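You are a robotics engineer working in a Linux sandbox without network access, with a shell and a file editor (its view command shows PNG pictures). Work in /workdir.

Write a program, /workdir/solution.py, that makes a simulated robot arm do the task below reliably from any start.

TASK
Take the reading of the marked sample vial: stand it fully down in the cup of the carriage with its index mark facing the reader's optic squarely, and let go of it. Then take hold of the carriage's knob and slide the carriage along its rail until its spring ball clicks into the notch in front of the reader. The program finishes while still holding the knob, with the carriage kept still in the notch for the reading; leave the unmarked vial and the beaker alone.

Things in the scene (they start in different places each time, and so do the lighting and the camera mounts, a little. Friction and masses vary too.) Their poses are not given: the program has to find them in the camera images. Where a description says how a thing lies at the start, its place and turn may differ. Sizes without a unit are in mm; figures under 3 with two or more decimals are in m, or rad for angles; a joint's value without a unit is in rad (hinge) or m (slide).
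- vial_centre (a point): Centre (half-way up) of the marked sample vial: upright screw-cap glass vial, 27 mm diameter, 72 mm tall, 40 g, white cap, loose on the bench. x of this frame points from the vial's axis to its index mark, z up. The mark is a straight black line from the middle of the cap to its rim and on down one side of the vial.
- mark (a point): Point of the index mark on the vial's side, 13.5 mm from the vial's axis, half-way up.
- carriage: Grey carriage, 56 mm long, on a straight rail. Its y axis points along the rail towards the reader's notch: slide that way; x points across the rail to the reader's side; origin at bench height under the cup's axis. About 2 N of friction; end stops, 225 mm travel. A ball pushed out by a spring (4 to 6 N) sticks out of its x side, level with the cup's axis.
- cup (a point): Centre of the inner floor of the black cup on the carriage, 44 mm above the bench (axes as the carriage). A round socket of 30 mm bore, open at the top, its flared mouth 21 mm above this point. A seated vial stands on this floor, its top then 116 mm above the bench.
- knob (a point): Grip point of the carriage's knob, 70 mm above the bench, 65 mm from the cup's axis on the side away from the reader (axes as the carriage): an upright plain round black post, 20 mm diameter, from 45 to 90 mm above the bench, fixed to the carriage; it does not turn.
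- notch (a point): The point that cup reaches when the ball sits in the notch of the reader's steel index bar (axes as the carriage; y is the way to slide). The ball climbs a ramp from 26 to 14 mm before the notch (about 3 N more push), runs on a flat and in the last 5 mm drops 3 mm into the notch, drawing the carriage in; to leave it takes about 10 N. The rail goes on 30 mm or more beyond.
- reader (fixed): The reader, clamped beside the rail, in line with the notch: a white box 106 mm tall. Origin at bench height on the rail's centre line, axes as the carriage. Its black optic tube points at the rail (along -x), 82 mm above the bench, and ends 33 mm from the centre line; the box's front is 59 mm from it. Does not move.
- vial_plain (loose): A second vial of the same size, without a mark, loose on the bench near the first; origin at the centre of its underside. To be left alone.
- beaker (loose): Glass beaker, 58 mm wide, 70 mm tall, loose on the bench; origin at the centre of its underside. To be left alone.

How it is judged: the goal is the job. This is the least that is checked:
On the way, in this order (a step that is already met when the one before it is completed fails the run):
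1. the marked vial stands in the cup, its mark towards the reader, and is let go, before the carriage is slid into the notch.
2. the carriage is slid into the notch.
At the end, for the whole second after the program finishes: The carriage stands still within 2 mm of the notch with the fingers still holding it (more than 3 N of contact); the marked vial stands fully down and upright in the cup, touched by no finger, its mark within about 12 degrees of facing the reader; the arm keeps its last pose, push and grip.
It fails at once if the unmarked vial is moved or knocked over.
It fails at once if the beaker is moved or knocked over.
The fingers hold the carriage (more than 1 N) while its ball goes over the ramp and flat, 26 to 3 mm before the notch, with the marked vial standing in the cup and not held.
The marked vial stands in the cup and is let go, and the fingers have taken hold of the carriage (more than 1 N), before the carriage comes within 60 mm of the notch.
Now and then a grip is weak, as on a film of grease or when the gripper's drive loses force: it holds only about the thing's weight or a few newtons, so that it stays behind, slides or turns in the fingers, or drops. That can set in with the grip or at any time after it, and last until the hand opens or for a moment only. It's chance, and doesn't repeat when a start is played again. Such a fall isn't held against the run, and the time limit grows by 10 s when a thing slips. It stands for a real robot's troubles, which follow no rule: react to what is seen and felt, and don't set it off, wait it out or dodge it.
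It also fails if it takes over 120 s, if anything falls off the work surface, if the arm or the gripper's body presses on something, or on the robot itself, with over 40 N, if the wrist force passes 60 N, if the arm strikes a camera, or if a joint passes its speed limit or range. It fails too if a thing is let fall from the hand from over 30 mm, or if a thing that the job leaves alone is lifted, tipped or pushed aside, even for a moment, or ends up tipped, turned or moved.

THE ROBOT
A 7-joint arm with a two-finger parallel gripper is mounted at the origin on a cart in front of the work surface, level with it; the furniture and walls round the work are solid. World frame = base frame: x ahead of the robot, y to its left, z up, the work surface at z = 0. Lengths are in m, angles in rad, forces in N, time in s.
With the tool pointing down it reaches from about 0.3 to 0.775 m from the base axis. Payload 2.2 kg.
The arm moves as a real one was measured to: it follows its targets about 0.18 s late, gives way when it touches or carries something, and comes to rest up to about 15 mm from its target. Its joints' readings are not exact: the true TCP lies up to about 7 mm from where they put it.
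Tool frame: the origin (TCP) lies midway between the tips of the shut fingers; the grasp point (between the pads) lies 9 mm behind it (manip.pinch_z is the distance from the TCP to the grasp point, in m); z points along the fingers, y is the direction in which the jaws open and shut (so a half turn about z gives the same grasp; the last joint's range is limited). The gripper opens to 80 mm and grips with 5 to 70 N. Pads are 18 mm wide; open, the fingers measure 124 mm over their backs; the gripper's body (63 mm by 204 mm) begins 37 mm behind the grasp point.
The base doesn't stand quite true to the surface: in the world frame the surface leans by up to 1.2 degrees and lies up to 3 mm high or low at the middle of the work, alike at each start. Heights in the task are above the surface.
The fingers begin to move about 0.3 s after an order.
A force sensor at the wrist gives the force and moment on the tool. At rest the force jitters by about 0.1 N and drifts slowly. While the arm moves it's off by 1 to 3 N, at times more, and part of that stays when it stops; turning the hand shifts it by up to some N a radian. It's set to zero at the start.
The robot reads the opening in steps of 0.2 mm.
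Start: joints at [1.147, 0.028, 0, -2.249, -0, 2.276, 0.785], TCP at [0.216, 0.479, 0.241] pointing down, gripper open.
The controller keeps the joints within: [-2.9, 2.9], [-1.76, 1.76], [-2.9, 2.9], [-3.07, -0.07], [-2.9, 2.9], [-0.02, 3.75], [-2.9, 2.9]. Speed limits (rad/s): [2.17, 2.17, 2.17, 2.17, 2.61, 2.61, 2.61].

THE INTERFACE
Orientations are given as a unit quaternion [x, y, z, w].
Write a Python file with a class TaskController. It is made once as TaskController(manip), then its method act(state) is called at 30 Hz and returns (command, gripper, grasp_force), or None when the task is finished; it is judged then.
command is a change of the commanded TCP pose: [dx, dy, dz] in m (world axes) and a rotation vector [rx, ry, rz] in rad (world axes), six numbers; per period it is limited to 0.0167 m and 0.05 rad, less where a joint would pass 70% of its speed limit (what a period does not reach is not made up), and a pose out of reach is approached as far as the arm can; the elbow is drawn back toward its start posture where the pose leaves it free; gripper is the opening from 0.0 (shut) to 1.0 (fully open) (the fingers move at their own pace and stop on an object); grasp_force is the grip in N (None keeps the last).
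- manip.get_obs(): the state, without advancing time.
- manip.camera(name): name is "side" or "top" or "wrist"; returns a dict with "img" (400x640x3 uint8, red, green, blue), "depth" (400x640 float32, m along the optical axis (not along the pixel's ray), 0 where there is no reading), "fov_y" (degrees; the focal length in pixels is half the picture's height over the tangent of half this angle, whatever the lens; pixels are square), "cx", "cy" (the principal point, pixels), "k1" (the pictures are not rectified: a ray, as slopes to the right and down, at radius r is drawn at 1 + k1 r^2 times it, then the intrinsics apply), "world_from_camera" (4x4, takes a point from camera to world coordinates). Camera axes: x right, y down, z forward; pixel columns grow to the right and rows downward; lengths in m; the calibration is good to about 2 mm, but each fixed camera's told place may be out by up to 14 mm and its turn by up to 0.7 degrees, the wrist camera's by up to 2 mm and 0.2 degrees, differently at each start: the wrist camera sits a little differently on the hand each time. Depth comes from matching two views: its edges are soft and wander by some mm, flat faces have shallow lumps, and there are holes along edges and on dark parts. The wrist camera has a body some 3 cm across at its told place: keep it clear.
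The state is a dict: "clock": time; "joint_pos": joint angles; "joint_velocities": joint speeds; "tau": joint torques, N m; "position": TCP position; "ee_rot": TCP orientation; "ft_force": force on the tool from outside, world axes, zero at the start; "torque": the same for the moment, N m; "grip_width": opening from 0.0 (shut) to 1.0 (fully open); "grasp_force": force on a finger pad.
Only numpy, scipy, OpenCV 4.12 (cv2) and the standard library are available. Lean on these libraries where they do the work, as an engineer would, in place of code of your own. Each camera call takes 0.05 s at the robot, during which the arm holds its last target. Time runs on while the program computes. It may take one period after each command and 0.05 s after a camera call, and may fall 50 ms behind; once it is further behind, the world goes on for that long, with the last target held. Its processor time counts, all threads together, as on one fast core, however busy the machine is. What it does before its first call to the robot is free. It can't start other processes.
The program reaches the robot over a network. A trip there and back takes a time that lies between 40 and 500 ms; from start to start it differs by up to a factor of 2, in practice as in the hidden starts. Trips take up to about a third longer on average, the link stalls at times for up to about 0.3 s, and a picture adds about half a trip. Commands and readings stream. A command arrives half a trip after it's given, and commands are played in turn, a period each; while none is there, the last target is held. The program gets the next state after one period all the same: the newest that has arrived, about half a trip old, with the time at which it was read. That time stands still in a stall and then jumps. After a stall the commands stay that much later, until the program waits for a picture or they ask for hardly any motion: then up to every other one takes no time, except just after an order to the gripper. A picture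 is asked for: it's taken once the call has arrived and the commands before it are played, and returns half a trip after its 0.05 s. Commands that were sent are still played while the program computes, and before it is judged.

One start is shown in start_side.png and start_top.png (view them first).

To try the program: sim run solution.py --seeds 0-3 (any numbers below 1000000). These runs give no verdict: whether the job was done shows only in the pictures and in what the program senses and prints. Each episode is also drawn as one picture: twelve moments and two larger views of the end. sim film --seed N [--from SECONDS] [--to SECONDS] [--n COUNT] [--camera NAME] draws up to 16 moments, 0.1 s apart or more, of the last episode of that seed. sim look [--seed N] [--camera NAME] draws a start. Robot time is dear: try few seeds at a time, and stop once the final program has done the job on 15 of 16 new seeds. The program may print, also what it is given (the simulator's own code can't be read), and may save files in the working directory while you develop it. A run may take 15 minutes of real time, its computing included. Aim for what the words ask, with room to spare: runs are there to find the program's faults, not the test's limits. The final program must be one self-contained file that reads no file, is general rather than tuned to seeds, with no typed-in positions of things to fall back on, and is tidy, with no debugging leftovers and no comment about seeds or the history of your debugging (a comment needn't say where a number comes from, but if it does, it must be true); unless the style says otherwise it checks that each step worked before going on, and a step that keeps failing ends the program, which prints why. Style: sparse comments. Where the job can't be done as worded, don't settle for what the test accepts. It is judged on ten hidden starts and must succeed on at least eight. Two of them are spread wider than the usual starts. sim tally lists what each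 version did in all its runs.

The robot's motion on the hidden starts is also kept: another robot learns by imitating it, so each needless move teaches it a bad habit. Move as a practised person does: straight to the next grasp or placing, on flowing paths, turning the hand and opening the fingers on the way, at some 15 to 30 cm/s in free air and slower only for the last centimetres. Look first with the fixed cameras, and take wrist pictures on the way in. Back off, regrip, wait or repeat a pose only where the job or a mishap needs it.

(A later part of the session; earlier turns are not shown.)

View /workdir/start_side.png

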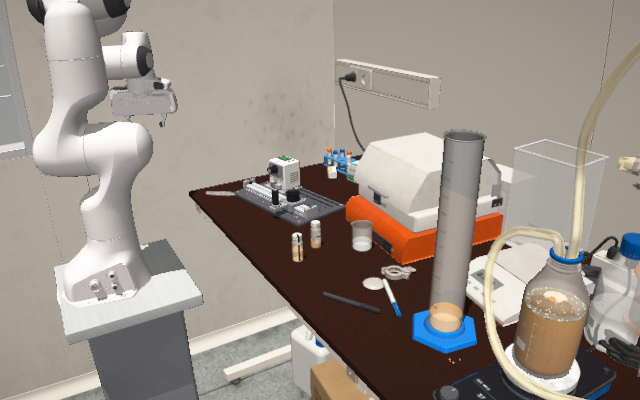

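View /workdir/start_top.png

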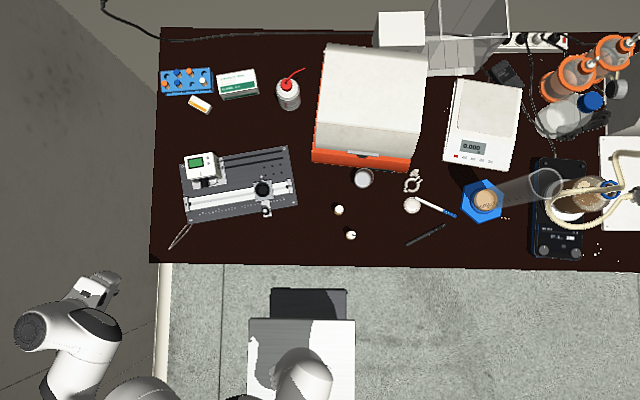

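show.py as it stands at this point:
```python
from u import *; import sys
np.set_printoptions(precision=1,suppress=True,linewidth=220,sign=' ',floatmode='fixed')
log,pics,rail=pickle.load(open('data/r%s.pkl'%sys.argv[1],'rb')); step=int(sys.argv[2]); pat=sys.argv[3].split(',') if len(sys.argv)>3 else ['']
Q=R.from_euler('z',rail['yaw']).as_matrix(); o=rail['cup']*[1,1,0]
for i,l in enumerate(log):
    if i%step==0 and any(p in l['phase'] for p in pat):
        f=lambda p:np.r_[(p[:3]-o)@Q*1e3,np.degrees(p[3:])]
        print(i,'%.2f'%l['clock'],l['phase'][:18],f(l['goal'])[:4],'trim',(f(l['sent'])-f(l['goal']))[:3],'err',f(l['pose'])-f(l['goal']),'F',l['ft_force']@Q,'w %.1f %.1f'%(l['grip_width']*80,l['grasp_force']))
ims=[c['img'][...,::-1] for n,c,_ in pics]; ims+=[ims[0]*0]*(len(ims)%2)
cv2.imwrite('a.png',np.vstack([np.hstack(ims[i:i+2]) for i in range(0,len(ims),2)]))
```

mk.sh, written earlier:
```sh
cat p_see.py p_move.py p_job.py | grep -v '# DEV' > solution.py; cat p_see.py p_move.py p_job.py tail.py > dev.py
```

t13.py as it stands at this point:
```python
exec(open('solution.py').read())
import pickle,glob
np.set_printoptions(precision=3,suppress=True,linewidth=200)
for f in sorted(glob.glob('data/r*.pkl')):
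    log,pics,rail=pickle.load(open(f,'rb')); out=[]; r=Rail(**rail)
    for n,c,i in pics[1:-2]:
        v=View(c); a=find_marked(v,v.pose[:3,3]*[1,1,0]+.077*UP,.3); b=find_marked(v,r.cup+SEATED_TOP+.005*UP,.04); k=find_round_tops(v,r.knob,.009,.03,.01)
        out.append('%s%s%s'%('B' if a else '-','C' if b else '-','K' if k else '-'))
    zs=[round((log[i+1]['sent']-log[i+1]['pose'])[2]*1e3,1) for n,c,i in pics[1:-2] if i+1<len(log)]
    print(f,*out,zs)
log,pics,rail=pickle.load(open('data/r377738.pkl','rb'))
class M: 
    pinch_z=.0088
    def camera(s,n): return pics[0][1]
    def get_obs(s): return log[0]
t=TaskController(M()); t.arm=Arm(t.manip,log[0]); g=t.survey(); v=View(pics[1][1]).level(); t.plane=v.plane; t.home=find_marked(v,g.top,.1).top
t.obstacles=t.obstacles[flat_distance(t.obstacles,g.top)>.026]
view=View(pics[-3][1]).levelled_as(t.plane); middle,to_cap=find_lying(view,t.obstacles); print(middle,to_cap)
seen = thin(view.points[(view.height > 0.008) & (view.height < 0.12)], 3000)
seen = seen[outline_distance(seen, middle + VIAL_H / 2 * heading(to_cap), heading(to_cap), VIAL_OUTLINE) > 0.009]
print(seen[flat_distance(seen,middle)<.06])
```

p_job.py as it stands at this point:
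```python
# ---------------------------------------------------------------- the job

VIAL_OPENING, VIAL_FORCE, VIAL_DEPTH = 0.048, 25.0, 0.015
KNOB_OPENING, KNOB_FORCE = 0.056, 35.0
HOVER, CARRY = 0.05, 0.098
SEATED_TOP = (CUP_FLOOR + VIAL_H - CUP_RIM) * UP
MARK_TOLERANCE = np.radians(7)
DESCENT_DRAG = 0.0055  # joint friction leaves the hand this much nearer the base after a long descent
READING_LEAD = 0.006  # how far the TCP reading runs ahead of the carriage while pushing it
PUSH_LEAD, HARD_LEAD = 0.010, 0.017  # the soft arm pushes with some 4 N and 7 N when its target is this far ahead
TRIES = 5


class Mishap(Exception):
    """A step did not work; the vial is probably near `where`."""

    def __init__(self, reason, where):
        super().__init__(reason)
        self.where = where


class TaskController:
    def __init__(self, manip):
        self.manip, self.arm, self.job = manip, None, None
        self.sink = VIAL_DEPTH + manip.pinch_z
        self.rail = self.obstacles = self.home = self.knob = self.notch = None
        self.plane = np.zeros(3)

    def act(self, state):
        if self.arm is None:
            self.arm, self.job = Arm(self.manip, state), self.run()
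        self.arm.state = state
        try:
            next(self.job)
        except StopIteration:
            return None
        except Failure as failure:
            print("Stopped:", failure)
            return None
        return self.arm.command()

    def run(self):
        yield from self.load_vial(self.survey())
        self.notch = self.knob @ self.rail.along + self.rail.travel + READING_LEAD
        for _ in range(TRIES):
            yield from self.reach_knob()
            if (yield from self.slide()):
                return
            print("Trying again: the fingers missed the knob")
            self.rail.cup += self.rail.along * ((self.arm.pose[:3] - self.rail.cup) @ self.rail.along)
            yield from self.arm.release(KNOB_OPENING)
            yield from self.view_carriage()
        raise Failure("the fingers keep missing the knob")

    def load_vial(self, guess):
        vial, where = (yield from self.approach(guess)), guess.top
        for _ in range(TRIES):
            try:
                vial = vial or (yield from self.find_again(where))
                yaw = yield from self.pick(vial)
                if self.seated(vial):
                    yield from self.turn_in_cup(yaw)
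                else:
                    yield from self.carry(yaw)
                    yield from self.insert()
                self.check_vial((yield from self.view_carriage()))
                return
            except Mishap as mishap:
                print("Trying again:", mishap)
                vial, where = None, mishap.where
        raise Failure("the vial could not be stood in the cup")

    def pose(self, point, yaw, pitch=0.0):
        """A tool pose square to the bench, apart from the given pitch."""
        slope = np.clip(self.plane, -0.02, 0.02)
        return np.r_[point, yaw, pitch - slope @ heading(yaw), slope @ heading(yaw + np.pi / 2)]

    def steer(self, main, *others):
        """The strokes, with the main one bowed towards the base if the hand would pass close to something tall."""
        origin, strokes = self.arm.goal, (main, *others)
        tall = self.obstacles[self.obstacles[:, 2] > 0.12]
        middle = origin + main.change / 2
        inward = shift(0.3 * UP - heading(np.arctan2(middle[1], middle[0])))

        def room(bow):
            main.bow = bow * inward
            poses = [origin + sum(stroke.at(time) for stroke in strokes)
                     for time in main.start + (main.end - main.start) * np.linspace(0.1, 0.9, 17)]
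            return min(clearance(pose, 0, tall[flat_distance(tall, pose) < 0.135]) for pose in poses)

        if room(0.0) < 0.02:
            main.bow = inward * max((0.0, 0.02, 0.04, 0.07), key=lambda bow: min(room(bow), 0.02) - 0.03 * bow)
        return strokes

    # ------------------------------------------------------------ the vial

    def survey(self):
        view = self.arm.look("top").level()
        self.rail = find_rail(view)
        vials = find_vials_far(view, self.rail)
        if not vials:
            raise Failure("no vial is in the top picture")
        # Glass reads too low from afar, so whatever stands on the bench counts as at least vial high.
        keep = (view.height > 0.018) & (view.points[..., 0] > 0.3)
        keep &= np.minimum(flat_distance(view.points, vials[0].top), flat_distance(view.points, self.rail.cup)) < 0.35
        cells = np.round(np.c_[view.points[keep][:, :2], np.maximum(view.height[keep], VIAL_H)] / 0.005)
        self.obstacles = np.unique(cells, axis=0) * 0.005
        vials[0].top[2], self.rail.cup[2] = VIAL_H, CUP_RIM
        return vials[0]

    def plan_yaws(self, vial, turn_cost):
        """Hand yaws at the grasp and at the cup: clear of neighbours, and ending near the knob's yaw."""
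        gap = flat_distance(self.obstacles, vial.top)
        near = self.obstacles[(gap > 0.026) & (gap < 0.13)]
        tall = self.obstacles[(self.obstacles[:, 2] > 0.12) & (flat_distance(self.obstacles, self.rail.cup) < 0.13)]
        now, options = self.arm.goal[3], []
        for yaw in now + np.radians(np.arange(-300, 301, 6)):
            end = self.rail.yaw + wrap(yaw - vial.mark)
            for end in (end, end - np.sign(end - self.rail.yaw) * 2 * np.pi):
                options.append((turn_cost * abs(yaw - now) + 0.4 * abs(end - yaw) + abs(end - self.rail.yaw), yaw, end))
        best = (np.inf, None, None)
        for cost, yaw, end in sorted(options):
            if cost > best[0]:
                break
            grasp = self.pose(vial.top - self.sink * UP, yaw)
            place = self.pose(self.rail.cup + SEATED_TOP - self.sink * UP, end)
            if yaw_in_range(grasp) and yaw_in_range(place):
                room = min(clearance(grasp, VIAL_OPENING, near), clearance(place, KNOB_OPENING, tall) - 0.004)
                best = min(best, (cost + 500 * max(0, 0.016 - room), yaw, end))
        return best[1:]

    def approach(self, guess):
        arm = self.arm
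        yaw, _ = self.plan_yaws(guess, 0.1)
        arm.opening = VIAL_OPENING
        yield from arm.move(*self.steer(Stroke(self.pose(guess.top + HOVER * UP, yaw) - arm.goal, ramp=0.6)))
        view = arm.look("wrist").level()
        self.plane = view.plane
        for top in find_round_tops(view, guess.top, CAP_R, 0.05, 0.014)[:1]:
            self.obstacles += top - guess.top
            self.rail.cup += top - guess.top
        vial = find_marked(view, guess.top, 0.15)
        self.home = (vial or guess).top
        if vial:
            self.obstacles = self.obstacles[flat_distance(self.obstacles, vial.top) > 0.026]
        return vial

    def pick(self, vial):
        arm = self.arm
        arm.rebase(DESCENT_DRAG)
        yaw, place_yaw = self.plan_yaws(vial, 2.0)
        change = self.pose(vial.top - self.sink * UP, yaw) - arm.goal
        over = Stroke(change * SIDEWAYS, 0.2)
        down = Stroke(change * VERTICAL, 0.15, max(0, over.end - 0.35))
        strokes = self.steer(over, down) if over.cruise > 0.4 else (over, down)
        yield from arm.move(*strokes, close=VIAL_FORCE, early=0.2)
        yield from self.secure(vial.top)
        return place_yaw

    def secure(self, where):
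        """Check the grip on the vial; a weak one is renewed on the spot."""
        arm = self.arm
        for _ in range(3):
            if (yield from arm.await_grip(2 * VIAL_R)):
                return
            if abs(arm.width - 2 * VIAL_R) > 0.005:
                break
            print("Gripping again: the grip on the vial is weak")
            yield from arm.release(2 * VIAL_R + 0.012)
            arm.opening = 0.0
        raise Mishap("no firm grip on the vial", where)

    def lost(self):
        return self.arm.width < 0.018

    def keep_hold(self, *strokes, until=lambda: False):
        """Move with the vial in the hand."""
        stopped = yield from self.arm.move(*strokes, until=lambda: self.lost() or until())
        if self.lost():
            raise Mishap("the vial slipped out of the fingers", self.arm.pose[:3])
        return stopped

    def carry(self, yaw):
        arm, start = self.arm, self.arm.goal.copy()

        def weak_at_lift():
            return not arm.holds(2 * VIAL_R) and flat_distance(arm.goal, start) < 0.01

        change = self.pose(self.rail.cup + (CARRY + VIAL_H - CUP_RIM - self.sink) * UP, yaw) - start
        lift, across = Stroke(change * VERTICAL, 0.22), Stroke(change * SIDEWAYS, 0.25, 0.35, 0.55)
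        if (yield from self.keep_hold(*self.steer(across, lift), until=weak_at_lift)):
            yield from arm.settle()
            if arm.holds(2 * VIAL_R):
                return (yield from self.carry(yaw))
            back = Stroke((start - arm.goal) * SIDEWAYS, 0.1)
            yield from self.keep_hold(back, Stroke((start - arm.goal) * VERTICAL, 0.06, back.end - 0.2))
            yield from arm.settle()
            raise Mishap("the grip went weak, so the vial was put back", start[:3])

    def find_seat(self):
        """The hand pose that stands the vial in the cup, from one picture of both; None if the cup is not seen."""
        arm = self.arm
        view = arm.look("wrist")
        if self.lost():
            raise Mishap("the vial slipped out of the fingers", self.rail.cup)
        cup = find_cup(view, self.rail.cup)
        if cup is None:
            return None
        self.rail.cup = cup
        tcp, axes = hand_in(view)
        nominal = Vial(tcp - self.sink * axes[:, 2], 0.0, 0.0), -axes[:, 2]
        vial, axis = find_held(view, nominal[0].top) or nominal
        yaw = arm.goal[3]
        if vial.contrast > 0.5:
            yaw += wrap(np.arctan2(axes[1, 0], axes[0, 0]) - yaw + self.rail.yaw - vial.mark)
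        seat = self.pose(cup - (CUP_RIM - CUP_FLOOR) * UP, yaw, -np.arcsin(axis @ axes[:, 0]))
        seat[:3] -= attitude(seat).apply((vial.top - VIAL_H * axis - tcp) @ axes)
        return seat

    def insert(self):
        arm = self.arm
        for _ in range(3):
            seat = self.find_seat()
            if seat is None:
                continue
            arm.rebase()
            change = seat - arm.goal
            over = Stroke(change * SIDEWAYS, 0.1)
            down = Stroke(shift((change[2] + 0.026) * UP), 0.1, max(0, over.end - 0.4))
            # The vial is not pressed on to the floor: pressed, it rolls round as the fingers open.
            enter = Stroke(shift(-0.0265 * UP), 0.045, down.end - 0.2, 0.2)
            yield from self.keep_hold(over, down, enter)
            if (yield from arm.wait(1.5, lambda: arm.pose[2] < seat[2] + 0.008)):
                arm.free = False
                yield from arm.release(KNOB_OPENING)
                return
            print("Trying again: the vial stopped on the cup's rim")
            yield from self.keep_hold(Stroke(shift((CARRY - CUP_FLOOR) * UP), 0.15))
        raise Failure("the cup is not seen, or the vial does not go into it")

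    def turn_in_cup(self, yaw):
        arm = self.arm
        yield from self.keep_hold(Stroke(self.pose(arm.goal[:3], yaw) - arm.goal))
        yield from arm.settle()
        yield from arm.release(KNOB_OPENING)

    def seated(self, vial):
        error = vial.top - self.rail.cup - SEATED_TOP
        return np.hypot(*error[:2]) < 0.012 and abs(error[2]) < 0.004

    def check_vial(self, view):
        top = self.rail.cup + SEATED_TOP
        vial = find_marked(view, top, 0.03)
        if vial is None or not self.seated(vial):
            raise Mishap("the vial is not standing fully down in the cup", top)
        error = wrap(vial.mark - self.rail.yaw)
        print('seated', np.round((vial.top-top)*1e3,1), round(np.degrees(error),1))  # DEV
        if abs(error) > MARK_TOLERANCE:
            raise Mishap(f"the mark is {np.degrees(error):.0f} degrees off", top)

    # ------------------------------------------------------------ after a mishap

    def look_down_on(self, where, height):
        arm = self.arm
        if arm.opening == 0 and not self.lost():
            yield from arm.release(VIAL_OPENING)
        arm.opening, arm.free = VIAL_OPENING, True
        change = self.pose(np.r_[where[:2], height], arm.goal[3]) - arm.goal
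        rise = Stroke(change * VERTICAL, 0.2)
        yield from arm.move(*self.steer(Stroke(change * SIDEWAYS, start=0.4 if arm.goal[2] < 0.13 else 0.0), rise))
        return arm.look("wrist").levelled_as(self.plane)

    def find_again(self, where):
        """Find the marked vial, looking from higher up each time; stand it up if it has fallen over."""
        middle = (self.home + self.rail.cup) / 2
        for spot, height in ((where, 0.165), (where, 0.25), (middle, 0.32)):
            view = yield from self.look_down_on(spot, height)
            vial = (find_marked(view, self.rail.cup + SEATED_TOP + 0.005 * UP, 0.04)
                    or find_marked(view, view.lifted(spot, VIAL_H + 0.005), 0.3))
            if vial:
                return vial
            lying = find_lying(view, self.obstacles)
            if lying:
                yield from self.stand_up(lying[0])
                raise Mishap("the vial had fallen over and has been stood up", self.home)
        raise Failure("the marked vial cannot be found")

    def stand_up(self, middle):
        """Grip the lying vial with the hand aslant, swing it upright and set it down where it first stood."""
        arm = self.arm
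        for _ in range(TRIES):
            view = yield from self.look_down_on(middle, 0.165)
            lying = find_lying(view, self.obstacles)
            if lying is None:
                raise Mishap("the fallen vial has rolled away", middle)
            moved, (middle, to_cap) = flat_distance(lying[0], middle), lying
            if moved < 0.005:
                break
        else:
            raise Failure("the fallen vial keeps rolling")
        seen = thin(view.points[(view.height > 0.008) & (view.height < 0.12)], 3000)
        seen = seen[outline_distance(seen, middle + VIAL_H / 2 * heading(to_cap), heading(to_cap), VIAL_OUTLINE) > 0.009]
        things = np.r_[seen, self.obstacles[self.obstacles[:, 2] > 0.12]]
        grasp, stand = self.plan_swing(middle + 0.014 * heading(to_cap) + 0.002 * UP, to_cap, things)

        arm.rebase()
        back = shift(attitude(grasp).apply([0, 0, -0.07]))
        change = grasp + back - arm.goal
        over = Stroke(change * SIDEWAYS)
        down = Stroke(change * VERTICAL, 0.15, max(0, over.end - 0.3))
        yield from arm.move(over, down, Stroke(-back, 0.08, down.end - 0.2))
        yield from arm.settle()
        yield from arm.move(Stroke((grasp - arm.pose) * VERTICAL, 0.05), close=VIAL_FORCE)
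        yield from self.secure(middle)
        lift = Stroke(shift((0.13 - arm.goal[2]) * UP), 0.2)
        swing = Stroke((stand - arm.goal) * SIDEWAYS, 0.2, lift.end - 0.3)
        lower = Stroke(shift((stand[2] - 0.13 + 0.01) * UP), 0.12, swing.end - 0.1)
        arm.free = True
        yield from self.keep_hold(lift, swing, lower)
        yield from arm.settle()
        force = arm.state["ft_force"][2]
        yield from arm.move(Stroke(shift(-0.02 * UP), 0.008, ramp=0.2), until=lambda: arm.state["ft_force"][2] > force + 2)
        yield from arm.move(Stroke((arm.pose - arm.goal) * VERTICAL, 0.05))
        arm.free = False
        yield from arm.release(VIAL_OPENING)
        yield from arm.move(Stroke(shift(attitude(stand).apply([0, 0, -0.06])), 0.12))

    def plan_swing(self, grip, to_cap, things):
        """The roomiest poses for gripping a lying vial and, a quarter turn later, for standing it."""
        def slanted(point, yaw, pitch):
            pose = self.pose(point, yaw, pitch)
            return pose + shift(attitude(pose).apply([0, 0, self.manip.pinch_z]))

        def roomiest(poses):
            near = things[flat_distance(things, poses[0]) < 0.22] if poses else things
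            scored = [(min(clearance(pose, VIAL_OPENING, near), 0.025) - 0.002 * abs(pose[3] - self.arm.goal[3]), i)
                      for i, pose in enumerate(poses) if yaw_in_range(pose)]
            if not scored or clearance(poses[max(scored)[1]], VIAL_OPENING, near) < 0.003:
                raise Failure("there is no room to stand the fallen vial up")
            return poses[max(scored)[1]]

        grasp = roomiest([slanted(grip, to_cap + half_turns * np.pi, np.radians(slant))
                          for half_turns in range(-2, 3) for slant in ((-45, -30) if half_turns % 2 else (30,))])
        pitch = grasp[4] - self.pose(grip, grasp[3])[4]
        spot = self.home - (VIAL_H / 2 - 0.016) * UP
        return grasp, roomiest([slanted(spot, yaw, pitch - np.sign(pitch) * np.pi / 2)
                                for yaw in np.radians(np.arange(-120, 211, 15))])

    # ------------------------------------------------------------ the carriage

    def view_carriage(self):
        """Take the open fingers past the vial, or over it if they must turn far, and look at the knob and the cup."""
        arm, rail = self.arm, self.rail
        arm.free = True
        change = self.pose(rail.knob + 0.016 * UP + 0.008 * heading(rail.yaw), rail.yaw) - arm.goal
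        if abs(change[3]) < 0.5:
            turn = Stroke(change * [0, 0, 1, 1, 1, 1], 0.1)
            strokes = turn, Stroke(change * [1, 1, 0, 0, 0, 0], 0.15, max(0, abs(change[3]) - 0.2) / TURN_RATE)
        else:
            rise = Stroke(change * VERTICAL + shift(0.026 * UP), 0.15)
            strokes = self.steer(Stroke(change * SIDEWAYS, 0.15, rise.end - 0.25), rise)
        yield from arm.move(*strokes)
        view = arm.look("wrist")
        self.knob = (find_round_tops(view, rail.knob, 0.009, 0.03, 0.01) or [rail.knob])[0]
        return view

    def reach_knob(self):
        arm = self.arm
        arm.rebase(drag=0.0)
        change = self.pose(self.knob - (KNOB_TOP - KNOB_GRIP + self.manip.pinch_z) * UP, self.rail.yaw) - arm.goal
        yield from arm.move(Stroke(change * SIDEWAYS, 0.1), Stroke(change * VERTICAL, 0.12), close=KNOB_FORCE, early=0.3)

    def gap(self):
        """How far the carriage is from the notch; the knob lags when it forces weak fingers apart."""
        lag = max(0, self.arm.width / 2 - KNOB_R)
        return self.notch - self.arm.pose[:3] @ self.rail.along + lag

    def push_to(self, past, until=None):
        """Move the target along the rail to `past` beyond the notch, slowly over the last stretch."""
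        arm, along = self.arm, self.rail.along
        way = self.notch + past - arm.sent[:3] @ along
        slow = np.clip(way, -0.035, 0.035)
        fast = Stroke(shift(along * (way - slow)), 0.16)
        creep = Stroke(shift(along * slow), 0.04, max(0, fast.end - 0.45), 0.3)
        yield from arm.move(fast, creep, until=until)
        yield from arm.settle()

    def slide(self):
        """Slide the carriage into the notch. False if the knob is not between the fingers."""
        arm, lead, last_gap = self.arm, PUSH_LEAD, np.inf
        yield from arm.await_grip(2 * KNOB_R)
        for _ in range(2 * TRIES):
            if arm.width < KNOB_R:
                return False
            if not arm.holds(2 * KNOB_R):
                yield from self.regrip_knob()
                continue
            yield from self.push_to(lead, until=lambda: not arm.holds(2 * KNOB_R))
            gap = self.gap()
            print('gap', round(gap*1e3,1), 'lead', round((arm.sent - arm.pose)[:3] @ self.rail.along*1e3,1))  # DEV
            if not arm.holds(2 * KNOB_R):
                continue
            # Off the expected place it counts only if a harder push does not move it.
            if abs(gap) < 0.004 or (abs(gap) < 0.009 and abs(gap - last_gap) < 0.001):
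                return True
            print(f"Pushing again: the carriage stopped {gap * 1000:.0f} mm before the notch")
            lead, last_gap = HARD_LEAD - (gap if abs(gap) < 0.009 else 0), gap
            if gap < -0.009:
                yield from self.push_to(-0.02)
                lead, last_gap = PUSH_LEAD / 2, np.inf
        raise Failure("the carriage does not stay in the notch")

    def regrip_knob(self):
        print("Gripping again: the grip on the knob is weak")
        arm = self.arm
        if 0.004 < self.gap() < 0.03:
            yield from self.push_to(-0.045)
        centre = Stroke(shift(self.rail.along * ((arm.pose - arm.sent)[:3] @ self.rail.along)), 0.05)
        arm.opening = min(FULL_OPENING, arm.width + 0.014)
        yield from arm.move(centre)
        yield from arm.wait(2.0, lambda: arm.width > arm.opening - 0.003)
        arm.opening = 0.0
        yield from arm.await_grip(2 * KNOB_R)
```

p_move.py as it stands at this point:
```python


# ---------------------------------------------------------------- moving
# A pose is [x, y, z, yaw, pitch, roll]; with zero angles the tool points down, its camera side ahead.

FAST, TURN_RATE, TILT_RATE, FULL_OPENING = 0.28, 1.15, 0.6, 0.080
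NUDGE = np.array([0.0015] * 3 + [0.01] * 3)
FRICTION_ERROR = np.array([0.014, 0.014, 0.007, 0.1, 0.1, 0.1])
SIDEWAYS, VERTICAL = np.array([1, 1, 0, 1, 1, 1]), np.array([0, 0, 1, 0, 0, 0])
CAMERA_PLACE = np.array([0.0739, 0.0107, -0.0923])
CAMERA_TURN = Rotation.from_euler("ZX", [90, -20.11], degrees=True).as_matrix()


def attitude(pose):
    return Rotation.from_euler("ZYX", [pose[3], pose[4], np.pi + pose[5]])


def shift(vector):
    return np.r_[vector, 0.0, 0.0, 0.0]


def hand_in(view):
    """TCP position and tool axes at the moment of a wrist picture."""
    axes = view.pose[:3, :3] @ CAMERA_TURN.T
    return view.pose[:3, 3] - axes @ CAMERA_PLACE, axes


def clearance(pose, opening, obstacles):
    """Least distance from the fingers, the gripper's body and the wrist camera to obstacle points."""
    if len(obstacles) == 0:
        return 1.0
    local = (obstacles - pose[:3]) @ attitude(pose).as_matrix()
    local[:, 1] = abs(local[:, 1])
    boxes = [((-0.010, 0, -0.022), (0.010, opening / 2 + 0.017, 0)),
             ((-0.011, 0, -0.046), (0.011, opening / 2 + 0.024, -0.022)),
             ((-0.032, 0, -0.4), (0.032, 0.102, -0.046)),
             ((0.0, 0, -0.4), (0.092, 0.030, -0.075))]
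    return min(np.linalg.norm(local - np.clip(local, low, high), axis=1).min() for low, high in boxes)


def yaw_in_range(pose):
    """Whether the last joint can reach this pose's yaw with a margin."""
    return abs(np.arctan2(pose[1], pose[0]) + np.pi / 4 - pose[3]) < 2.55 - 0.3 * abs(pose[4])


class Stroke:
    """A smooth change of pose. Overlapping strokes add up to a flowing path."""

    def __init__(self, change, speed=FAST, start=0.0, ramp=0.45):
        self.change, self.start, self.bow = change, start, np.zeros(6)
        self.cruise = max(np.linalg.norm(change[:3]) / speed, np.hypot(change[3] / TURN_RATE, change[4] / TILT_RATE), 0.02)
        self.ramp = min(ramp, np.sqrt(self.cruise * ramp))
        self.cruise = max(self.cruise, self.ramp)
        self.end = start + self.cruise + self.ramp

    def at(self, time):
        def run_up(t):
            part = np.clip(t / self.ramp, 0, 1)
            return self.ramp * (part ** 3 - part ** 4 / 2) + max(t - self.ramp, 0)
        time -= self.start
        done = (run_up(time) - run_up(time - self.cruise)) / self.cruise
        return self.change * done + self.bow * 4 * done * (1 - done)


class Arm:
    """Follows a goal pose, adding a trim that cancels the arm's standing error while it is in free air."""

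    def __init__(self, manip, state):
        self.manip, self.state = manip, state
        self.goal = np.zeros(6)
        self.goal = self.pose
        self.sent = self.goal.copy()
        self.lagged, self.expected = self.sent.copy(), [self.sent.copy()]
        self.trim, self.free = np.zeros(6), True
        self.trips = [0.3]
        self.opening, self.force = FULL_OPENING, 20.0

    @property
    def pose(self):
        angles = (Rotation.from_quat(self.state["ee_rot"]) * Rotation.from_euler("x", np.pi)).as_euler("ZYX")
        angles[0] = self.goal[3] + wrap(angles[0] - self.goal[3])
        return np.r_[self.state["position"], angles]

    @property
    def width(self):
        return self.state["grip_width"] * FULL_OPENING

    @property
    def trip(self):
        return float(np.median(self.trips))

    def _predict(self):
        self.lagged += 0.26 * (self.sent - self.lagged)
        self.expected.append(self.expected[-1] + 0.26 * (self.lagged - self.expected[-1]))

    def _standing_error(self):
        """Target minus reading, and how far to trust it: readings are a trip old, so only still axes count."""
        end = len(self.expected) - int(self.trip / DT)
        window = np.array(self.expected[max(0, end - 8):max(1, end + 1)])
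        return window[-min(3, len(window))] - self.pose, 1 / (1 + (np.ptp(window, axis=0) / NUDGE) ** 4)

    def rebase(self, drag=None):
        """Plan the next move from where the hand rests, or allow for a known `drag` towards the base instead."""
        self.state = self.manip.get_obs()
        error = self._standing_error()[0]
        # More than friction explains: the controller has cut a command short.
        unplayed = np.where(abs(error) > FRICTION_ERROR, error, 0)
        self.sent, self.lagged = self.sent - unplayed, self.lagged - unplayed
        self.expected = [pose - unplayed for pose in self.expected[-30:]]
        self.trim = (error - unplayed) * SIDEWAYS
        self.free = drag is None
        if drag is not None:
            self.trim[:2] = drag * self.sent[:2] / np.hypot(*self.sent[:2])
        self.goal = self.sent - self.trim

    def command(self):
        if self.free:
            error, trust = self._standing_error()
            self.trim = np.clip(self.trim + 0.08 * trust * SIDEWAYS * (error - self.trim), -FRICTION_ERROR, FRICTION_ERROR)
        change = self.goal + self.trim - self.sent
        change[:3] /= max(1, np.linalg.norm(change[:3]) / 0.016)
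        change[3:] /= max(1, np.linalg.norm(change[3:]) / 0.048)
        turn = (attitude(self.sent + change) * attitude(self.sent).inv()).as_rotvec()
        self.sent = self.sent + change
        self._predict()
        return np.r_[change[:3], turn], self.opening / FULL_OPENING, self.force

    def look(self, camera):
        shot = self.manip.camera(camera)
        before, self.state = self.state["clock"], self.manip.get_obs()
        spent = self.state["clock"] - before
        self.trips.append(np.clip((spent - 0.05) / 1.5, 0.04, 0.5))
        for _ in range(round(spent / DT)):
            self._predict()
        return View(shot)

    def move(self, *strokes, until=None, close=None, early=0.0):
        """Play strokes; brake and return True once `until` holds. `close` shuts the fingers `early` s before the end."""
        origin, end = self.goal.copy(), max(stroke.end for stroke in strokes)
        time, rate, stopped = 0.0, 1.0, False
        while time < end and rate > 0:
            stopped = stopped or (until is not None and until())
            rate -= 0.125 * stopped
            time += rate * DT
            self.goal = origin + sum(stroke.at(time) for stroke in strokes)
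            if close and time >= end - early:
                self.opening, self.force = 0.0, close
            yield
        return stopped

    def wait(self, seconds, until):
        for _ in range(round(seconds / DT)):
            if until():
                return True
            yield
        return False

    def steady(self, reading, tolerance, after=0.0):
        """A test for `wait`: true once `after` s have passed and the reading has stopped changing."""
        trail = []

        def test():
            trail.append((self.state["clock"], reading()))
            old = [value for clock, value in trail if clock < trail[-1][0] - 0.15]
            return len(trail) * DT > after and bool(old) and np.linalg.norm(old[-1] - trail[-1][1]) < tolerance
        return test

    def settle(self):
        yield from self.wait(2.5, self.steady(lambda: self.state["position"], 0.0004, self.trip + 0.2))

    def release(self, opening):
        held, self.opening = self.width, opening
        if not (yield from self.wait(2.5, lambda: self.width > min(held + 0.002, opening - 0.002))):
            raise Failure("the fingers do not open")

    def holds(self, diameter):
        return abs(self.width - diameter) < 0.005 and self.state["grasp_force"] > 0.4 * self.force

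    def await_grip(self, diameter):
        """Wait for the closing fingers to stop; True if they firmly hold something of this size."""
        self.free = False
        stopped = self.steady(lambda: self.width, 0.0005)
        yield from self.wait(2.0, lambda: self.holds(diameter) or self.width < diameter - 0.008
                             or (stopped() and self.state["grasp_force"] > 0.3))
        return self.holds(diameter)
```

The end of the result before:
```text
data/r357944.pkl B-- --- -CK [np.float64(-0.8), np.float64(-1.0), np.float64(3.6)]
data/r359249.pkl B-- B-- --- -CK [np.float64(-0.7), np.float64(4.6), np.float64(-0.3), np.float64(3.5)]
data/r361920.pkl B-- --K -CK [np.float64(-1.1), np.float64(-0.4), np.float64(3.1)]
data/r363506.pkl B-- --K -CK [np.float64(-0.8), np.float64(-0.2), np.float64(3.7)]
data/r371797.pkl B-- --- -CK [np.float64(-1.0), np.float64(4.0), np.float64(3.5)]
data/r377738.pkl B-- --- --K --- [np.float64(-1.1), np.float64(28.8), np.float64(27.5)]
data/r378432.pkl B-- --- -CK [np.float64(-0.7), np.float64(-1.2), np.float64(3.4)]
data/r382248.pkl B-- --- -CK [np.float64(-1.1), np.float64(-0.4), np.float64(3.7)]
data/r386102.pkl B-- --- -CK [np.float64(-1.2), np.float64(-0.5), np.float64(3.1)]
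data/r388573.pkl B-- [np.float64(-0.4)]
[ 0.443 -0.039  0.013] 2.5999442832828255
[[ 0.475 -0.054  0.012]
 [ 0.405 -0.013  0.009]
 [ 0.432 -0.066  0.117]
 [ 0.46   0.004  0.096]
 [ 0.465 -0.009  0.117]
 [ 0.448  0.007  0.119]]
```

```bash
cd /workdir; python - <<'E'
s=open('p_job.py').read()
a=s.index('        seen = thin(view.points'); b=s.index('        things = ')
s=s[:a]+'''        off_fingers = cv2.dilate(view.height, np.ones((15, 15))) < 0.14
        seen = thin(view.points[(view.height > 0.008) & off_fingers], 3000)
        seen = seen[outline_distance(seen, middle + VIAL_H / 2 * heading(to_cap), heading(to_cap), VIAL_OUTLINE) > 0.014]
'''+s[b:]
open('p_job.py','w').write(s)
s=open('t13.py').read()
s=s.replace("(view.height < 0.12)","(cv2.dilate(view.height, np.ones((15, 15))) < 0.14)").replace("> 0.009","> 0.014").replace("sorted(glob.glob('data/r*.pkl'))","[]")
s+='''
t.arm.goal=log[-1]['goal']; things = np.r_[seen, t.obstacles[t.obstacles[:, 2] > 0.12]]
import time; t0=time.time()
print(t.plan_swing(middle + 0.014 * heading(to_cap) + 0.002 * UP, to_cap, things),time.time()-t0)
'''
open('t14.py','w').write(s)
E
sh mk.sh; python t14.py && (cat dev.py inj.py; echo "MODE='topple'") > dev_t.py && sim run dev_t.py --seeds 7;  python show.py 377738 10 find_again/stand_up
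```

```text
[ 0.443 -0.039  0.013] 2.5999442832828255
[]
(array([ 0.435, -0.034,  0.007, -0.542, -0.528,  0.011]), array([ 0.456, -0.048,  0.048,  2.618,  1.052, -0.011])) 0.01903390884399414
seed 7: ran (53.79 s, 0.12 s of it while the program computed)
  peaks (forces smoothed over 0.04 s; joint_speed as a share of its limit): {'wrist_N': 6.0, 'joint_speed': 0.7}
  printed:
    Trying again: injected topple
    Trying again: the vial had fallen over and has been stood up
    seated [0.8 0.9 0.6] 0.8
    gap -0.3 lead 9.7
    log 377738 t 51.2417 trips [0.3  0.26 0.42 0.49 0.31 0.32 0.33 0.46]
seed 7 drawn, picture: /workdir/pics/film_19_7.png
1 run
330 12.91 load_vial/find_aga [ -61.5 -159.4  165.0  -29.2] trim [-4.9  5.9  0.0] err [ -8.3  -0.7 -20.5   0.4  -5.0  -0.2] F [-0.8 -2.7  0.4] w 48.0 0.0
340 13.82 load_vial/find_aga [ -77.8 -161.3  142.8  -28.5] trim [ 2.5  9.0  0.0] err [ 1.3 -0.2 -0.0  0.0 -0.2  0.0] F [-0.8 -3.1  0.0] w 48.0 0.0
350 14.15 load_vial/find_aga [ -87.1 -156.1  142.8  -29.0] trim [ 2.2  9.0  0.0] err [10.4 -5.3 -0.1  0.5  6.9 -0.2] F [-0.8 -3.1  0.1] w 48.0 0.0
360 14.49 load_vial/find_aga [-102.3 -147.6  142.8  -29.8] trim [ 1.8  9.1  0.0] err [ 27.8 -12.6   4.5   1.2  17.5  -0.5] F [-1.1 -3.4 -0.2] w 48.0 0.0
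370 14.78 load_vial/find_aga [-113.6 -141.2  140.9  -30.3] trim [ 1.8  9.1  0.0] err [35.6 -8.1  9.6  1.3 19.7  0.6] F [-1.0 -3.1  0.8] w 48.0 0.0
380 15.16 load_vial/find_aga [-114.2 -140.9  104.7  -30.4] trim [ 1.8  9.1  0.0] err [ 16.8   2.9  44.0   0.4   7.2   1.0] F [-1.4 -2.3  0.6] w 48.0 0.0
390 15.47 load_vial/find_aga [-114.2 -140.9   69.6  -30.4] trim [ 1.8  8.8  0.0] err [ 3.3  6.4 70.6  1.2  1.3 -0.9] F [-2.3 -1.9  0.9] w 48.0 0.0
400 15.82 load_vial/find_aga [-107.8 -143.6   56.1  -30.4] trim [ 0.5  5.6  0.0] err [-2.1  9.5 52.2  1.1  1.1 -0.6] F [-1.3 -2.9  0.4] w 48.0 0.0
410 16.13 load_vial/find_aga [ -95.5 -148.9   33.1  -30.4] trim [-0.4  4.8  0.0] err [-16.9  11.1  53.3  -0.2   1.4   0.5] F [-1.8 -2.4  0.3] w 48.0 0.0
420 16.49 load_vial/find_aga [ -84.1 -153.8   11.9  -30.4] trim [-0.4  4.7  0.0] err [-27.5  10.1  58.5  -0.9   1.1   1.2] F [-1.7 -2.8  1.2] w 48.0 0.0
430 16.79 load_vial/find_aga [ -81.8 -154.8    7.6  -30.4] trim [-0.4  4.7  0.0] err [-19.6   5.6  44.0  -0.8   0.6   0.7] F [-1.3 -3.0  0.7] w 48.0 0.0
440 17.14 load_vial/find_aga [ -81.8 -154.8    7.6  -30.4] trim [-0.3  4.7  0.0] err [-9.1  0.2 23.4 -0.3  0.2 -0.3] F [-1.8 -2.9  0.7] w 48.0 0.0
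450 17.50 load_vial/find_aga [ -81.8 -154.8    7.6  -30.4] trim [ 1.8  5.0  0.0] err [-6.4 -0.4 18.7  0.0 -0.1 -0.6] F [-1.8 -2.8  0.5] w 48.0 0.0
460 17.82 load_vial/find_aga [ -81.8 -154.8    5.2  -30.4] trim [ 4.1  4.9  0.0] err [-6.1 -0.2 21.3  0.1 -0.1 -0.4] F [-1.7 -2.6  0.5] w 48.0 0.0
470 18.17 load_vial/find_aga [ -81.8 -154.8   -8.1  -30.4] trim [ 4.7  4.9  0.0] err [-3.5 -0.0 34.8  0.0 -0.1 -0.1] F [-1.9 -2.5  0.7] w 48.0 0.0
480 18.48 load_vial/find_aga [ -81.8 -154.8  -11.2  -30.4] trim [ 5.1  4.8  0.0] err [-2.0  0.4 34.8 -0.1  0.0  0.1] F [-2.1 -2.5  1.0] w 48.0 0.0
490 18.80 load_vial/find_aga [ -81.8 -154.8  -11.2  -30.4] trim [ 5.1  4.8  0.0] err [-2.0 -0.0 23.3 -0.0  0.1 -0.0] F [-1.3 -2.2  0.7] w 48.0 0.0
500 19.15 load_vial/find_aga [ -81.8 -154.8  -11.2  -30.4] trim [ 5.1  4.8  0.0] err [-1.0 -0.4 19.3  0.0 -0.0 -0.2] F [-1.4 -3.1  0.4] w 46.3 0.0
510 19.48 load_vial/find_aga [ -81.8 -154.8   -9.2  -30.4] trim [ 5.3  4.9  0.0] err [-0.7 -0.2 17.4  0.0 -0.0 -0.2] F [-1.8 -2.8  0.2] w 26.4 24.9
520 19.74 load_vial/find_aga [ -81.8 -154.8   37.1  -30.4] trim [ 5.6  5.0  0.0] err [ -0.7  -0.2 -29.0   0.0  -0.0  -0.2] F [-1.6 -2.8  0.0] w 26.4 24.9
530 20.14 load_vial/find_aga [ -81.8 -154.8  103.0  -30.4] trim [ 5.8  5.1  0.0] err [ -0.2  -0.4 -94.3  -0.0  -0.1  -0.1] F [-2.7 -1.8 -0.4] w 26.4 24.9
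540 20.47 load_vial/find_aga [ -81.4 -154.9  130.0  -26.9] trim [-1.1  6.4  0.0] err [ 19.0  -3.0 -79.2  -4.4  -3.6   0.6] F [-1.9 -2.3 -0.3] w 26.4 24.9
550 20.82 load_vial/find_aga [ -79.8 -155.7  130.0  -12.1] trim [-9.5  8.4  0.0] err [ 23.8  -2.4  -2.0 -19.8 -12.1   0.7] F [-1.2 -2.6  1.9] w 26.4 24.9
560 21.16 load_vial/find_aga [ -78.0 -156.4  130.0    3.8] trim [-9.6  8.1  0.0] err [  5.5   0.5  17.0 -28.2 -15.6  -1.5] F [-1.5 -2.7 -0.0] w 26.4 24.9
570 21.50 load_vial/find_aga [ -76.2 -157.2  130.0   19.6] trim [-7.8  9.7  0.0] err [-13.4  -1.9  14.1 -31.3 -14.5  -1.9] F [-1.8 -2.7  0.6] w 26.4 24.9
580 21.82 load_vial/find_aga [ -74.4 -158.0  130.0   35.4] trim [-1.5  7.9  0.0] err [-18.0   6.5   9.4 -32.1 -13.8  -0.3] F [-0.1 -2.7  0.3] w 26.4 24.9
590 22.12 load_vial/find_aga [ -72.7 -158.8  130.0   51.3] trim [-1.0  5.0  0.0] err [-16.2   6.7   8.0 -34.1 -14.0  -0.9] F [ 0.7 -2.6 -0.2] w 26.4 24.9
600 22.50 load_vial/find_aga [ -70.9 -159.5  130.0   67.1] trim [-0.9  4.7  0.0] err [ -7.6   8.7   9.4 -34.9 -16.1   0.8] F [ 0.6 -1.8 -0.1] w 26.4 24.9
610 22.82 load_vial/find_aga [ -69.1 -160.3  130.0   82.9] trim [-0.1  3.8  0.0] err [ -6.9   8.3  10.9 -35.8 -17.3   0.4] F [ 0.2 -0.6  0.1] w 26.4 24.9
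620 23.16 load_vial/find_aga [ -67.3 -161.1  130.0   98.7] trim [ 0.9  1.2  0.0] err [ -6.4   8.1  10.3 -35.9 -17.1  -1.0] F [-0.1  0.5 -0.8] w 26.4 24.9
630 23.48 load_vial/find_aga [ -65.6 -161.9  130.0  114.6] trim [ 0.9  0.6  0.0] err [ -1.3   4.5  13.6 -36.4 -16.0  -1.7] F [ 0.1  1.2 -1.3] w 26.4 24.9
640 23.82 load_vial/find_aga [ -63.8 -162.6  130.0  130.4] trim [-0.5  0.9  0.0] err [  4.9  -2.6  13.4 -34.6 -14.4  -0.7] F [-1.1  1.9 -2.1] w 26.4 24.9
650 24.14 load_vial/find_aga [ -62.1 -163.4  130.0  145.6] trim [-3.7  2.7  0.0] err [  5.1  -3.0  10.4 -34.4 -14.4   0.1] F [-1.6  0.9 -2.0] w 26.4 24.9
660 24.49 load_vial/find_aga [ -61.6 -163.6  128.9  150.0] trim [-5.6  4.1  0.0] err [  3.4  -3.0   8.9 -22.2  -9.1  -0.1] F [-2.8  1.5 -2.2] w 26.4 24.9
670 24.82 load_vial/find_aga [ -61.6 -163.6  101.6  150.0] trim [-5.4  4.7  0.0] err [-0.6 -2.5 32.3 -9.2 -3.8 -1.1] F [-3.5  1.0 -2.4] w 26.4 24.9
680 25.16 load_vial/find_aga [ -61.6 -163.6   64.8  150.0] trim [-4.3  4.6  0.0] err [-2.5  1.4 67.8 -7.0 -2.3 -2.7] F [-3.3  1.0 -2.5] w 26.4 24.9
690 25.48 load_vial/find_aga [ -61.6 -163.6   57.6  150.0] trim [-2.0  3.0  0.0] err [-8.1  2.7 57.8 -8.3 -2.0 -3.9] F [-2.3  1.0 -2.0] w 26.4 24.9
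700 25.82 load_vial/find_aga [ -61.6 -163.6   57.6  150.0] trim [ 3.4  2.7  0.0] err [-13.2   1.8  22.1  -7.3  -1.3  -2.4] F [-3.1  1.5 -3.2] w 26.4 24.9
710 26.15 load_vial/find_aga [ -61.6 -163.6   57.6  150.0] trim [ 4.3  2.3  0.0] err [-8.7 -0.2 11.0 -3.5 -1.1 -2.1] F [-3.7  0.8 -2.5] w 26.4 24.9
720 26.41 load_vial/find_aga [ -61.6 -163.6   57.6  150.0] trim [ 4.5  3.0  0.0] err [-4.1 -1.2 10.9 -3.4 -1.1 -2.7] F [-3.6  1.1 -2.3] w 26.4 24.9
730 26.79 load_vial/find_aga [ -61.6 -163.6   57.6  150.0] trim [ 5.7  3.0  0.0] err [-2.6 -0.4  9.6 -4.4 -1.2 -3.7] F [-3.2  0.9 -2.8] w 26.4 24.9
740 27.15 load_vial/find_aga [ -61.6 -163.6   57.6  150.0] trim [ 6.5  2.9  0.0] err [-2.3  0.4  8.2 -4.9 -1.3 -4.4] F [-3.2  0.7 -2.4] w 26.4 24.9
750 27.49 load_vial/find_aga [ -61.6 -163.6   57.6  150.0] trim [ 6.9  2.6  0.0] err [-1.2  0.7  7.7 -5.7 -1.4 -5.2] F [-3.4  0.9 -2.8] w 26.4 24.9
760 27.74 load_vial/find_aga [ -61.6 -163.6   57.6  150.0] trim [ 7.0  2.3  0.0] err [-0.6  0.7  7.3 -6.3 -1.4 -5.7] F [-3.4  0.7 -2.6] w 26.4 24.9
770 28.08 load_vial/find_aga [ -61.6 -163.6   55.7  150.0] trim [ 7.0  2.2  0.0] err [-0.1  0.5  8.7 -6.5 -1.4 -5.9] F [-3.5  0.4 -2.5] w 26.4 24.9
780 28.49 load_vial/find_aga [ -61.6 -163.6   53.0  150.0] trim [ 6.9  2.1  0.0] err [ 0.2  0.2 10.8 -6.5 -1.5 -5.9] F [-3.4  0.9 -2.2] w 26.4 24.9
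790 28.79 load_vial/find_aga [ -61.6 -163.6   50.4  150.0] trim [ 6.8  2.0  0.0] err [ 0.5  0.2 13.3 -6.6 -1.4 -6.0] F [-3.4  1.1 -2.5] w 26.4 24.9
800 29.16 load_vial/find_aga [ -61.6 -163.6   47.7  150.0] trim [ 6.4  1.9  0.0] err [ 1.0  0.4 15.9 -6.8 -1.3 -6.3] F [-3.1  1.0 -2.9] w 26.4 24.9
810 29.47 load_vial/find_aga [ -61.6 -163.6   45.0  150.0] trim [ 6.1  1.7  0.0] err [ 0.7  0.3 17.2 -6.7 -1.3 -6.3] F [-2.9  1.2 -2.6] w 26.4 24.9
820 29.81 load_vial/find_aga [ -61.6 -163.6   42.4  150.0] trim [ 6.2  1.7  0.0] err [-0.1 -0.0 17.2 -6.4 -1.3 -6.0] F [-3.6  0.9 -2.5] w 26.4 24.9
830 30.15 load_vial/find_aga [ -61.6 -163.6   39.7  150.0] trim [ 6.5  1.9  0.0] err [-0.9 -0.3 17.4 -6.1 -1.2 -5.6] F [-3.8  1.1 -2.4] w 26.4 24.9
840 30.50 load_vial/find_aga [ -61.6 -163.6   37.6  150.0] trim [ 7.1  2.1  0.0] err [-1.5 -0.5 17.1 -5.8 -1.2 -5.3] F [-3.4  1.1 -2.2] w 26.4 24.9
850 30.82 load_vial/find_aga [ -61.6 -163.6   42.3  150.0] trim [ 7.5  2.2  0.0] err [-1.2 -0.5 10.1 -5.5 -1.2 -5.1] F [-3.6  0.7 -2.5] w 26.4 24.9
860 31.13 load_vial/find_aga [ -61.6 -163.6   53.6  150.0] trim [ 7.7  2.4  0.0] err [-0.6 -0.3 -3.1 -5.3 -1.2 -4.9] F [-3.0  0.8 -2.6] w 26.4 24.9
870 31.43 load_vial/find_aga [ -61.6 -163.6   54.2  150.0] trim [ 7.7  2.4  0.0] err [ 0.7 -0.3 -3.3 -5.5 -1.1 -5.1] F [-3.4  0.9 -2.5] w 26.4 24.9
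880 31.77 load_vial/find_aga [ -61.6 -163.6   54.2  150.0] trim [ 7.7  2.4  0.0] err [ 4.1 -0.2  1.5 -6.1 -0.6 -5.7] F [-3.3  0.6 -2.8] w 26.4 24.9
890 32.16 load_vial/find_aga [ -61.6 -163.6   54.2  150.0] trim [ 7.7  2.4  0.0] err [ 5.1 -0.1  3.4 -6.2 -0.6 -5.8] F [-3.6  0.8 -2.1] w 31.0 0.0
900 32.45 load_vial/find_aga [ -75.4 -157.6   62.8  150.0] trim [ 7.7  2.4  0.0] err [19.1 -6.0 -4.8 -6.2 -0.6 -5.9] F [-3.6  0.9 -2.1] w 47.8 0.0
910 32.81 load_vial/find_aga [-104.1 -145.2   80.7  150.0] trim [ 7.7  2.4  0.0] err [ 47.8 -18.2 -22.6  -6.2  -0.6  -5.9] F [-3.5  0.8 -2.3] w 48.0 0.0
```

```bash
cd /workdir; python - <<'E'
import pickle,numpy as np,glob
np.set_printoptions(precision=2,suppress=True,linewidth=200)
log,pics,rail=pickle.load(open('data/r377738.pkl','rb'))
for i in list(range(130,1100,40)): l=log[i]; print(i,l['phase'][10:40],l['joint_pos'],l['pose'])
for f in glob.glob('data/r*.pkl'):
    log=pickle.load(open(f,'rb'))[0]; q=np.array([l['joint_pos'] for l in log]); v=np.array([l['joint_velocities'] for l in log]); print(f,q.min(0),q.max(0),abs(v).max(0))
E
```

```text
130 pick/secure/await_grip/wait [ 0.12  0.3  -0.18 -2.54  0.2   2.84  1.09] [ 0.45 -0.04  0.05 -0.55  0.    0.  ]
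170 carry/move [ 0.05  0.3  -0.12 -2.54  0.16  2.84  1.09] [ 0.45 -0.05  0.05 -0.53 -0.    0.01]
210 carry/settle/wait [ 0.57  0.51 -0.5  -2.73  0.17  3.63  1.3 ] [ 0.46 -0.04  0.05 -0.51 -0.54  0.02]
250 carry/wait [ 0.57  0.51 -0.5  -2.73  0.17  3.63  1.3 ] [ 0.46 -0.04  0.05 -0.51 -0.53  0.02]
290 find_again/look_down_on/move [ 0.57  0.51 -0.5  -2.73  0.17  3.63  1.3 ] [ 0.46 -0.04  0.05 -0.51 -0.53  0.02]
330 find_again/stand_up/look_down_ [ 1.49  0.28 -1.5  -2.6   0.53  2.65  0.82] [ 0.45 -0.04  0.14 -0.5  -0.09  0.01]
370 find_again/stand_up/move [ 1.71  0.27 -1.67 -2.68  0.55  2.76  0.85] [ 0.44 -0.03  0.15 -0.51 -0.18  0.02]
410 find_again/stand_up/move [ 0.99  0.33 -0.81 -2.91  0.27  3.53  1.3 ] [ 0.41 -0.02  0.09 -0.53 -0.5   0.02]
450 find_again/stand_up/settle/wai [ 0.69  0.6  -0.58 -2.77  0.09  3.69  1.48] [ 0.43 -0.04  0.03 -0.53 -0.53  0.  ]
490 find_again/stand_up/secure/awa [ 0.65  0.66 -0.55 -2.74  0.06  3.72  1.52] [ 0.44 -0.04  0.01 -0.53 -0.53  0.01]
530 find_again/stand_up/keep_hold/ [ 0.65  0.68 -0.55 -2.73  0.05  3.72  1.53] [ 0.44 -0.04  0.01 -0.53 -0.53  0.01]
570 find_again/stand_up/keep_hold/ [ 1.87  0.15 -1.81 -2.82  0.52  3.1   0.56] [ 0.43 -0.04  0.14 -0.2  -0.34 -0.03]
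610 find_again/stand_up/keep_hold/ [ 1.15  0.16 -1.18 -2.5   0.04  2.45 -0.1 ] [ 0.44 -0.04  0.14  0.82  0.16  0.  ]
650 find_again/stand_up/keep_hold/ [ 1.02  0.15 -0.96 -2.56 -1.25  2.51  0.02] [ 0.46 -0.05  0.14  1.94  0.76 -0.01]
690 find_again/stand_up/settle/wai [ 0.66  0.13 -0.6  -2.7  -2.35  2.43  0.62] [ 0.45 -0.04  0.12  2.47  1.02 -0.08]
730 find_again/stand_up/settle/wai [ 0.42  0.3  -0.35 -2.65 -2.51  2.34  0.79] [ 0.45 -0.05  0.07  2.54  1.03 -0.08]
770 find_again/stand_up/move [ 0.28  0.3  -0.23 -2.65 -2.52  2.32  0.78] [ 0.46 -0.05  0.06  2.5   1.03 -0.11]
810 find_again/stand_up/move [ 0.2   0.3  -0.15 -2.65 -2.53  2.3   0.77] [ 0.46 -0.05  0.06  2.5   1.03 -0.12]
850 find_again/stand_up/move [ 0.17  0.33 -0.12 -2.64 -2.54  2.27  0.77] [ 0.46 -0.05  0.05  2.52  1.03 -0.1 ]
890 find_again/stand_up/move [ 0.15  0.33 -0.1  -2.63 -2.54  2.27  0.76] [ 0.46 -0.05  0.06  2.51  1.04 -0.11]
930 find_again/look_down_on/move [ 0.15  0.19 -0.05 -2.75 -2.48  2.27  0.72] [ 0.43 -0.03  0.08  2.52  1.03 -0.12]
970 find_again/look_down_on/move [ 0.02 -0.17 -0.13 -2.77 -2.02  2.81  0.02] [ 0.41 -0.03  0.17  2.58  0.73 -0.03]
1010 pick/move [ 0.18 -0.09 -0.28 -2.6  -0.18  2.56 -1.78] [ 0.44 -0.05  0.18  2.62  0.08  0.05]
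1050 pick/secure/await_grip/wait [ 0.07  0.28 -0.17 -2.52  0.12  2.77 -2.04] [ 0.46 -0.05  0.06  2.63 -0.02  0.01]
1090 carry/carry/keep_hold/move [ 0.01  0.28 -0.11 -2.49  0.11  2.76 -2.05] [ 0.46 -0.05  0.06  2.64 -0.01 -0.01]
data/r371797.pkl [-0.18 -0.22 -0.41 -2.73 -0.1   2.28  0.79] [ 1.15  0.43  0.07 -2.25  0.19  2.82  1.51] [0.52 0.53 0.28 0.51 0.4  0.49 0.78]
data/r357944.pkl [-0.16 -0.24 -0.39 -2.75 -0.11  2.28  0.73] [ 1.15  0.41  0.16 -2.22  0.19  2.78  1.53] [0.55 0.51 0.33 0.54 0.35 0.47 0.78]
data/r386102.pkl [-0.28 -0.31 -0.69 -2.78 -0.21  2.28 -1.54] [ 1.15  0.49  0.   -2.11  0.27  2.72  1.35] [0.53 0.65 0.42 0.57 0.71 0.45 1.24]
data/r377738.pkl [-0.02 -0.18 -1.86 -2.91 -2.54  2.27 -2.05] [ 1.9   0.68  0.01 -2.21  0.73  3.72  1.53] [1.53 0.74 1.44 0.51 1.83 0.96 1.77]
data/r378432.pkl [-0.1  -0.19 -0.33 -2.72 -0.11  2.28  0.31] [ 1.15  0.39  0.23 -2.19  0.16  2.77  2.42] [0.54 0.53 0.23 0.51 0.3  0.52 1.03]
data/r388573.pkl [-0.18 -0.29 -0.35 -2.83 -0.14  2.28  0.76] [ 1.15  0.41  0.15 -2.24  0.16  2.83  2.22] [0.61 0.6  0.26 0.59 0.34 0.56 0.96]
data/r382248.pkl [ 0.   -0.25 -0.67 -2.76 -0.17  2.28 -2.05] [ 1.15  0.42  0.   -2.22  0.27  2.79  1.4 ] [0.36 0.58 0.44 0.54 0.62 0.52 1.55]
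data/r359249.pkl [-0.32 -0.34 -0.76 -2.85 -0.28  2.28 -1.41] [ 1.15  0.47  0.1  -2.16  0.36  2.84  1.48] [0.43 0.63 0.53 0.61 0.72 0.57 1.66]
data/r363506.pkl [-0.14 -0.29 -0.68 -2.77 -0.19  2.28 -1.69] [ 1.15  0.38  0.15 -2.25  0.24  2.83  2.27] [0.57 0.64 0.41 0.55 0.68 0.52 1.52]
data/r361920.pkl [-0.26 -0.21 -0.6  -2.68 -0.12  2.28 -2.48] [ 1.15  0.57  0.03 -1.96  0.22  2.67  1.08] [0.69 0.56 0.38 0.63 0.47 0.41 1.38]
```

```bash
cd /workdir; python - <<'E'
s=open('p_job.py').read()
a=s.index('        arm.rebase()\n        back = shift'); b=s.index('    def plan_swing')
s=s[:a]+'''        arm.rebase()
        before = grasp + shift(attitude(grasp).apply([0, 0, -0.07]))
        over = Stroke((before - arm.goal) * SIDEWAYS)
        yield from arm.move(over, Stroke((before - arm.goal) * VERTICAL, 0.15, max(0, over.end - 0.3)))
        yield from arm.home_in(grasp, 0.08)
        yield from arm.home_in(grasp, 0.05, close=VIAL_FORCE)
        yield from self.secure(middle)

        lift = Stroke(shift((0.13 - arm.goal[2]) * UP), 0.15)
        yield from self.keep_hold(lift, Stroke((stand - arm.goal) * SIDEWAYS, 0.2, lift.end - 0.3))
        yield from arm.home_in(stand + shift(0.008 * UP), 0.1)
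        yield from arm.settle()
        touch = arm.state["ft_force"][2] + 2
        yield from self.keep_hold(Stroke(shift(-0.022 * UP), 0.008, ramp=0.2), until=lambda: arm.state["ft_force"][2] > touch)
        yield from arm.move(Stroke(shift(0.003 * UP), 0.05))
        arm.free = False
        yield from arm.release(VIAL_OPENING)
        yield from arm.move(Stroke(shift(attitude(stand).apply([0, 0, -0.06])), 0.12))

'''+s[b:]
s=s.replace('''        return grasp, roomiest([slanted(spot, yaw, pitch - np.sign(pitch) * np.pi / 2)
                                for yaw in np.radians(np.arange(-120, 211, 15))])''','''        pitch -= np.sign(pitch) * np.pi / 2
        # The wrist cannot lean far towards the base.
        return grasp, roomiest([slanted(spot, yaw, pitch) for yaw in np.radians(np.arange(-120, 211, 15))
                                if -np.sin(pitch) * np.cos(yaw - np.arctan2(spot[1], spot[0])) < 0.25])''')
open('p_job.py','w').write(s)
s=open('p_move.py').read()
s=s.replace('''    def release(self''','''    def home_in(self, pose, speed, close=None):
        """Come to rest, then move to a pose from where the hand really is."""
        yield from self.settle()
        self.rebase()
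        yield from self.move(Stroke(pose - self.goal, speed), close=close)

    def release(self''')
open('p_move.py','w').write(s)
E
sh mk.sh; (cat dev.py inj.py; echo "MODE='topple'") > dev_t.py && sim run dev_t.py --seeds 3,4
```

```text
seed 3: ran (18.62 s, 0.43 s of it while the program computed)
  peaks (forces smoothed over 0.04 s; joint_speed as a share of its limit): {'wrist_N': 3.26, 'joint_speed': 0.5}
  printed:
    Trying again: injected topple
    Stopped: there is no room to stand the fallen vial up
    log 386102 t 14.8833 trips [0.3  0.39 0.47 0.5  0.5 ]
seed 4: ran (16.31 s, 0.27 s of it while the program computed)
  peaks (forces smoothed over 0.04 s; joint_speed as a share of its limit): {'wrist_N': 3.5, 'joint_speed': 0.59}
  printed:
    Trying again: injected topple
    Stopped: there is no room to stand the fallen vial up
    log 382248 t 13.3417 trips [0.3  0.21 0.38 0.32 0.36]
seed 3 drawn, picture: /workdir/pics/film_21_3.png
seed 4 drawn, picture: /workdir/pics/film_21_4.png
2 run
```

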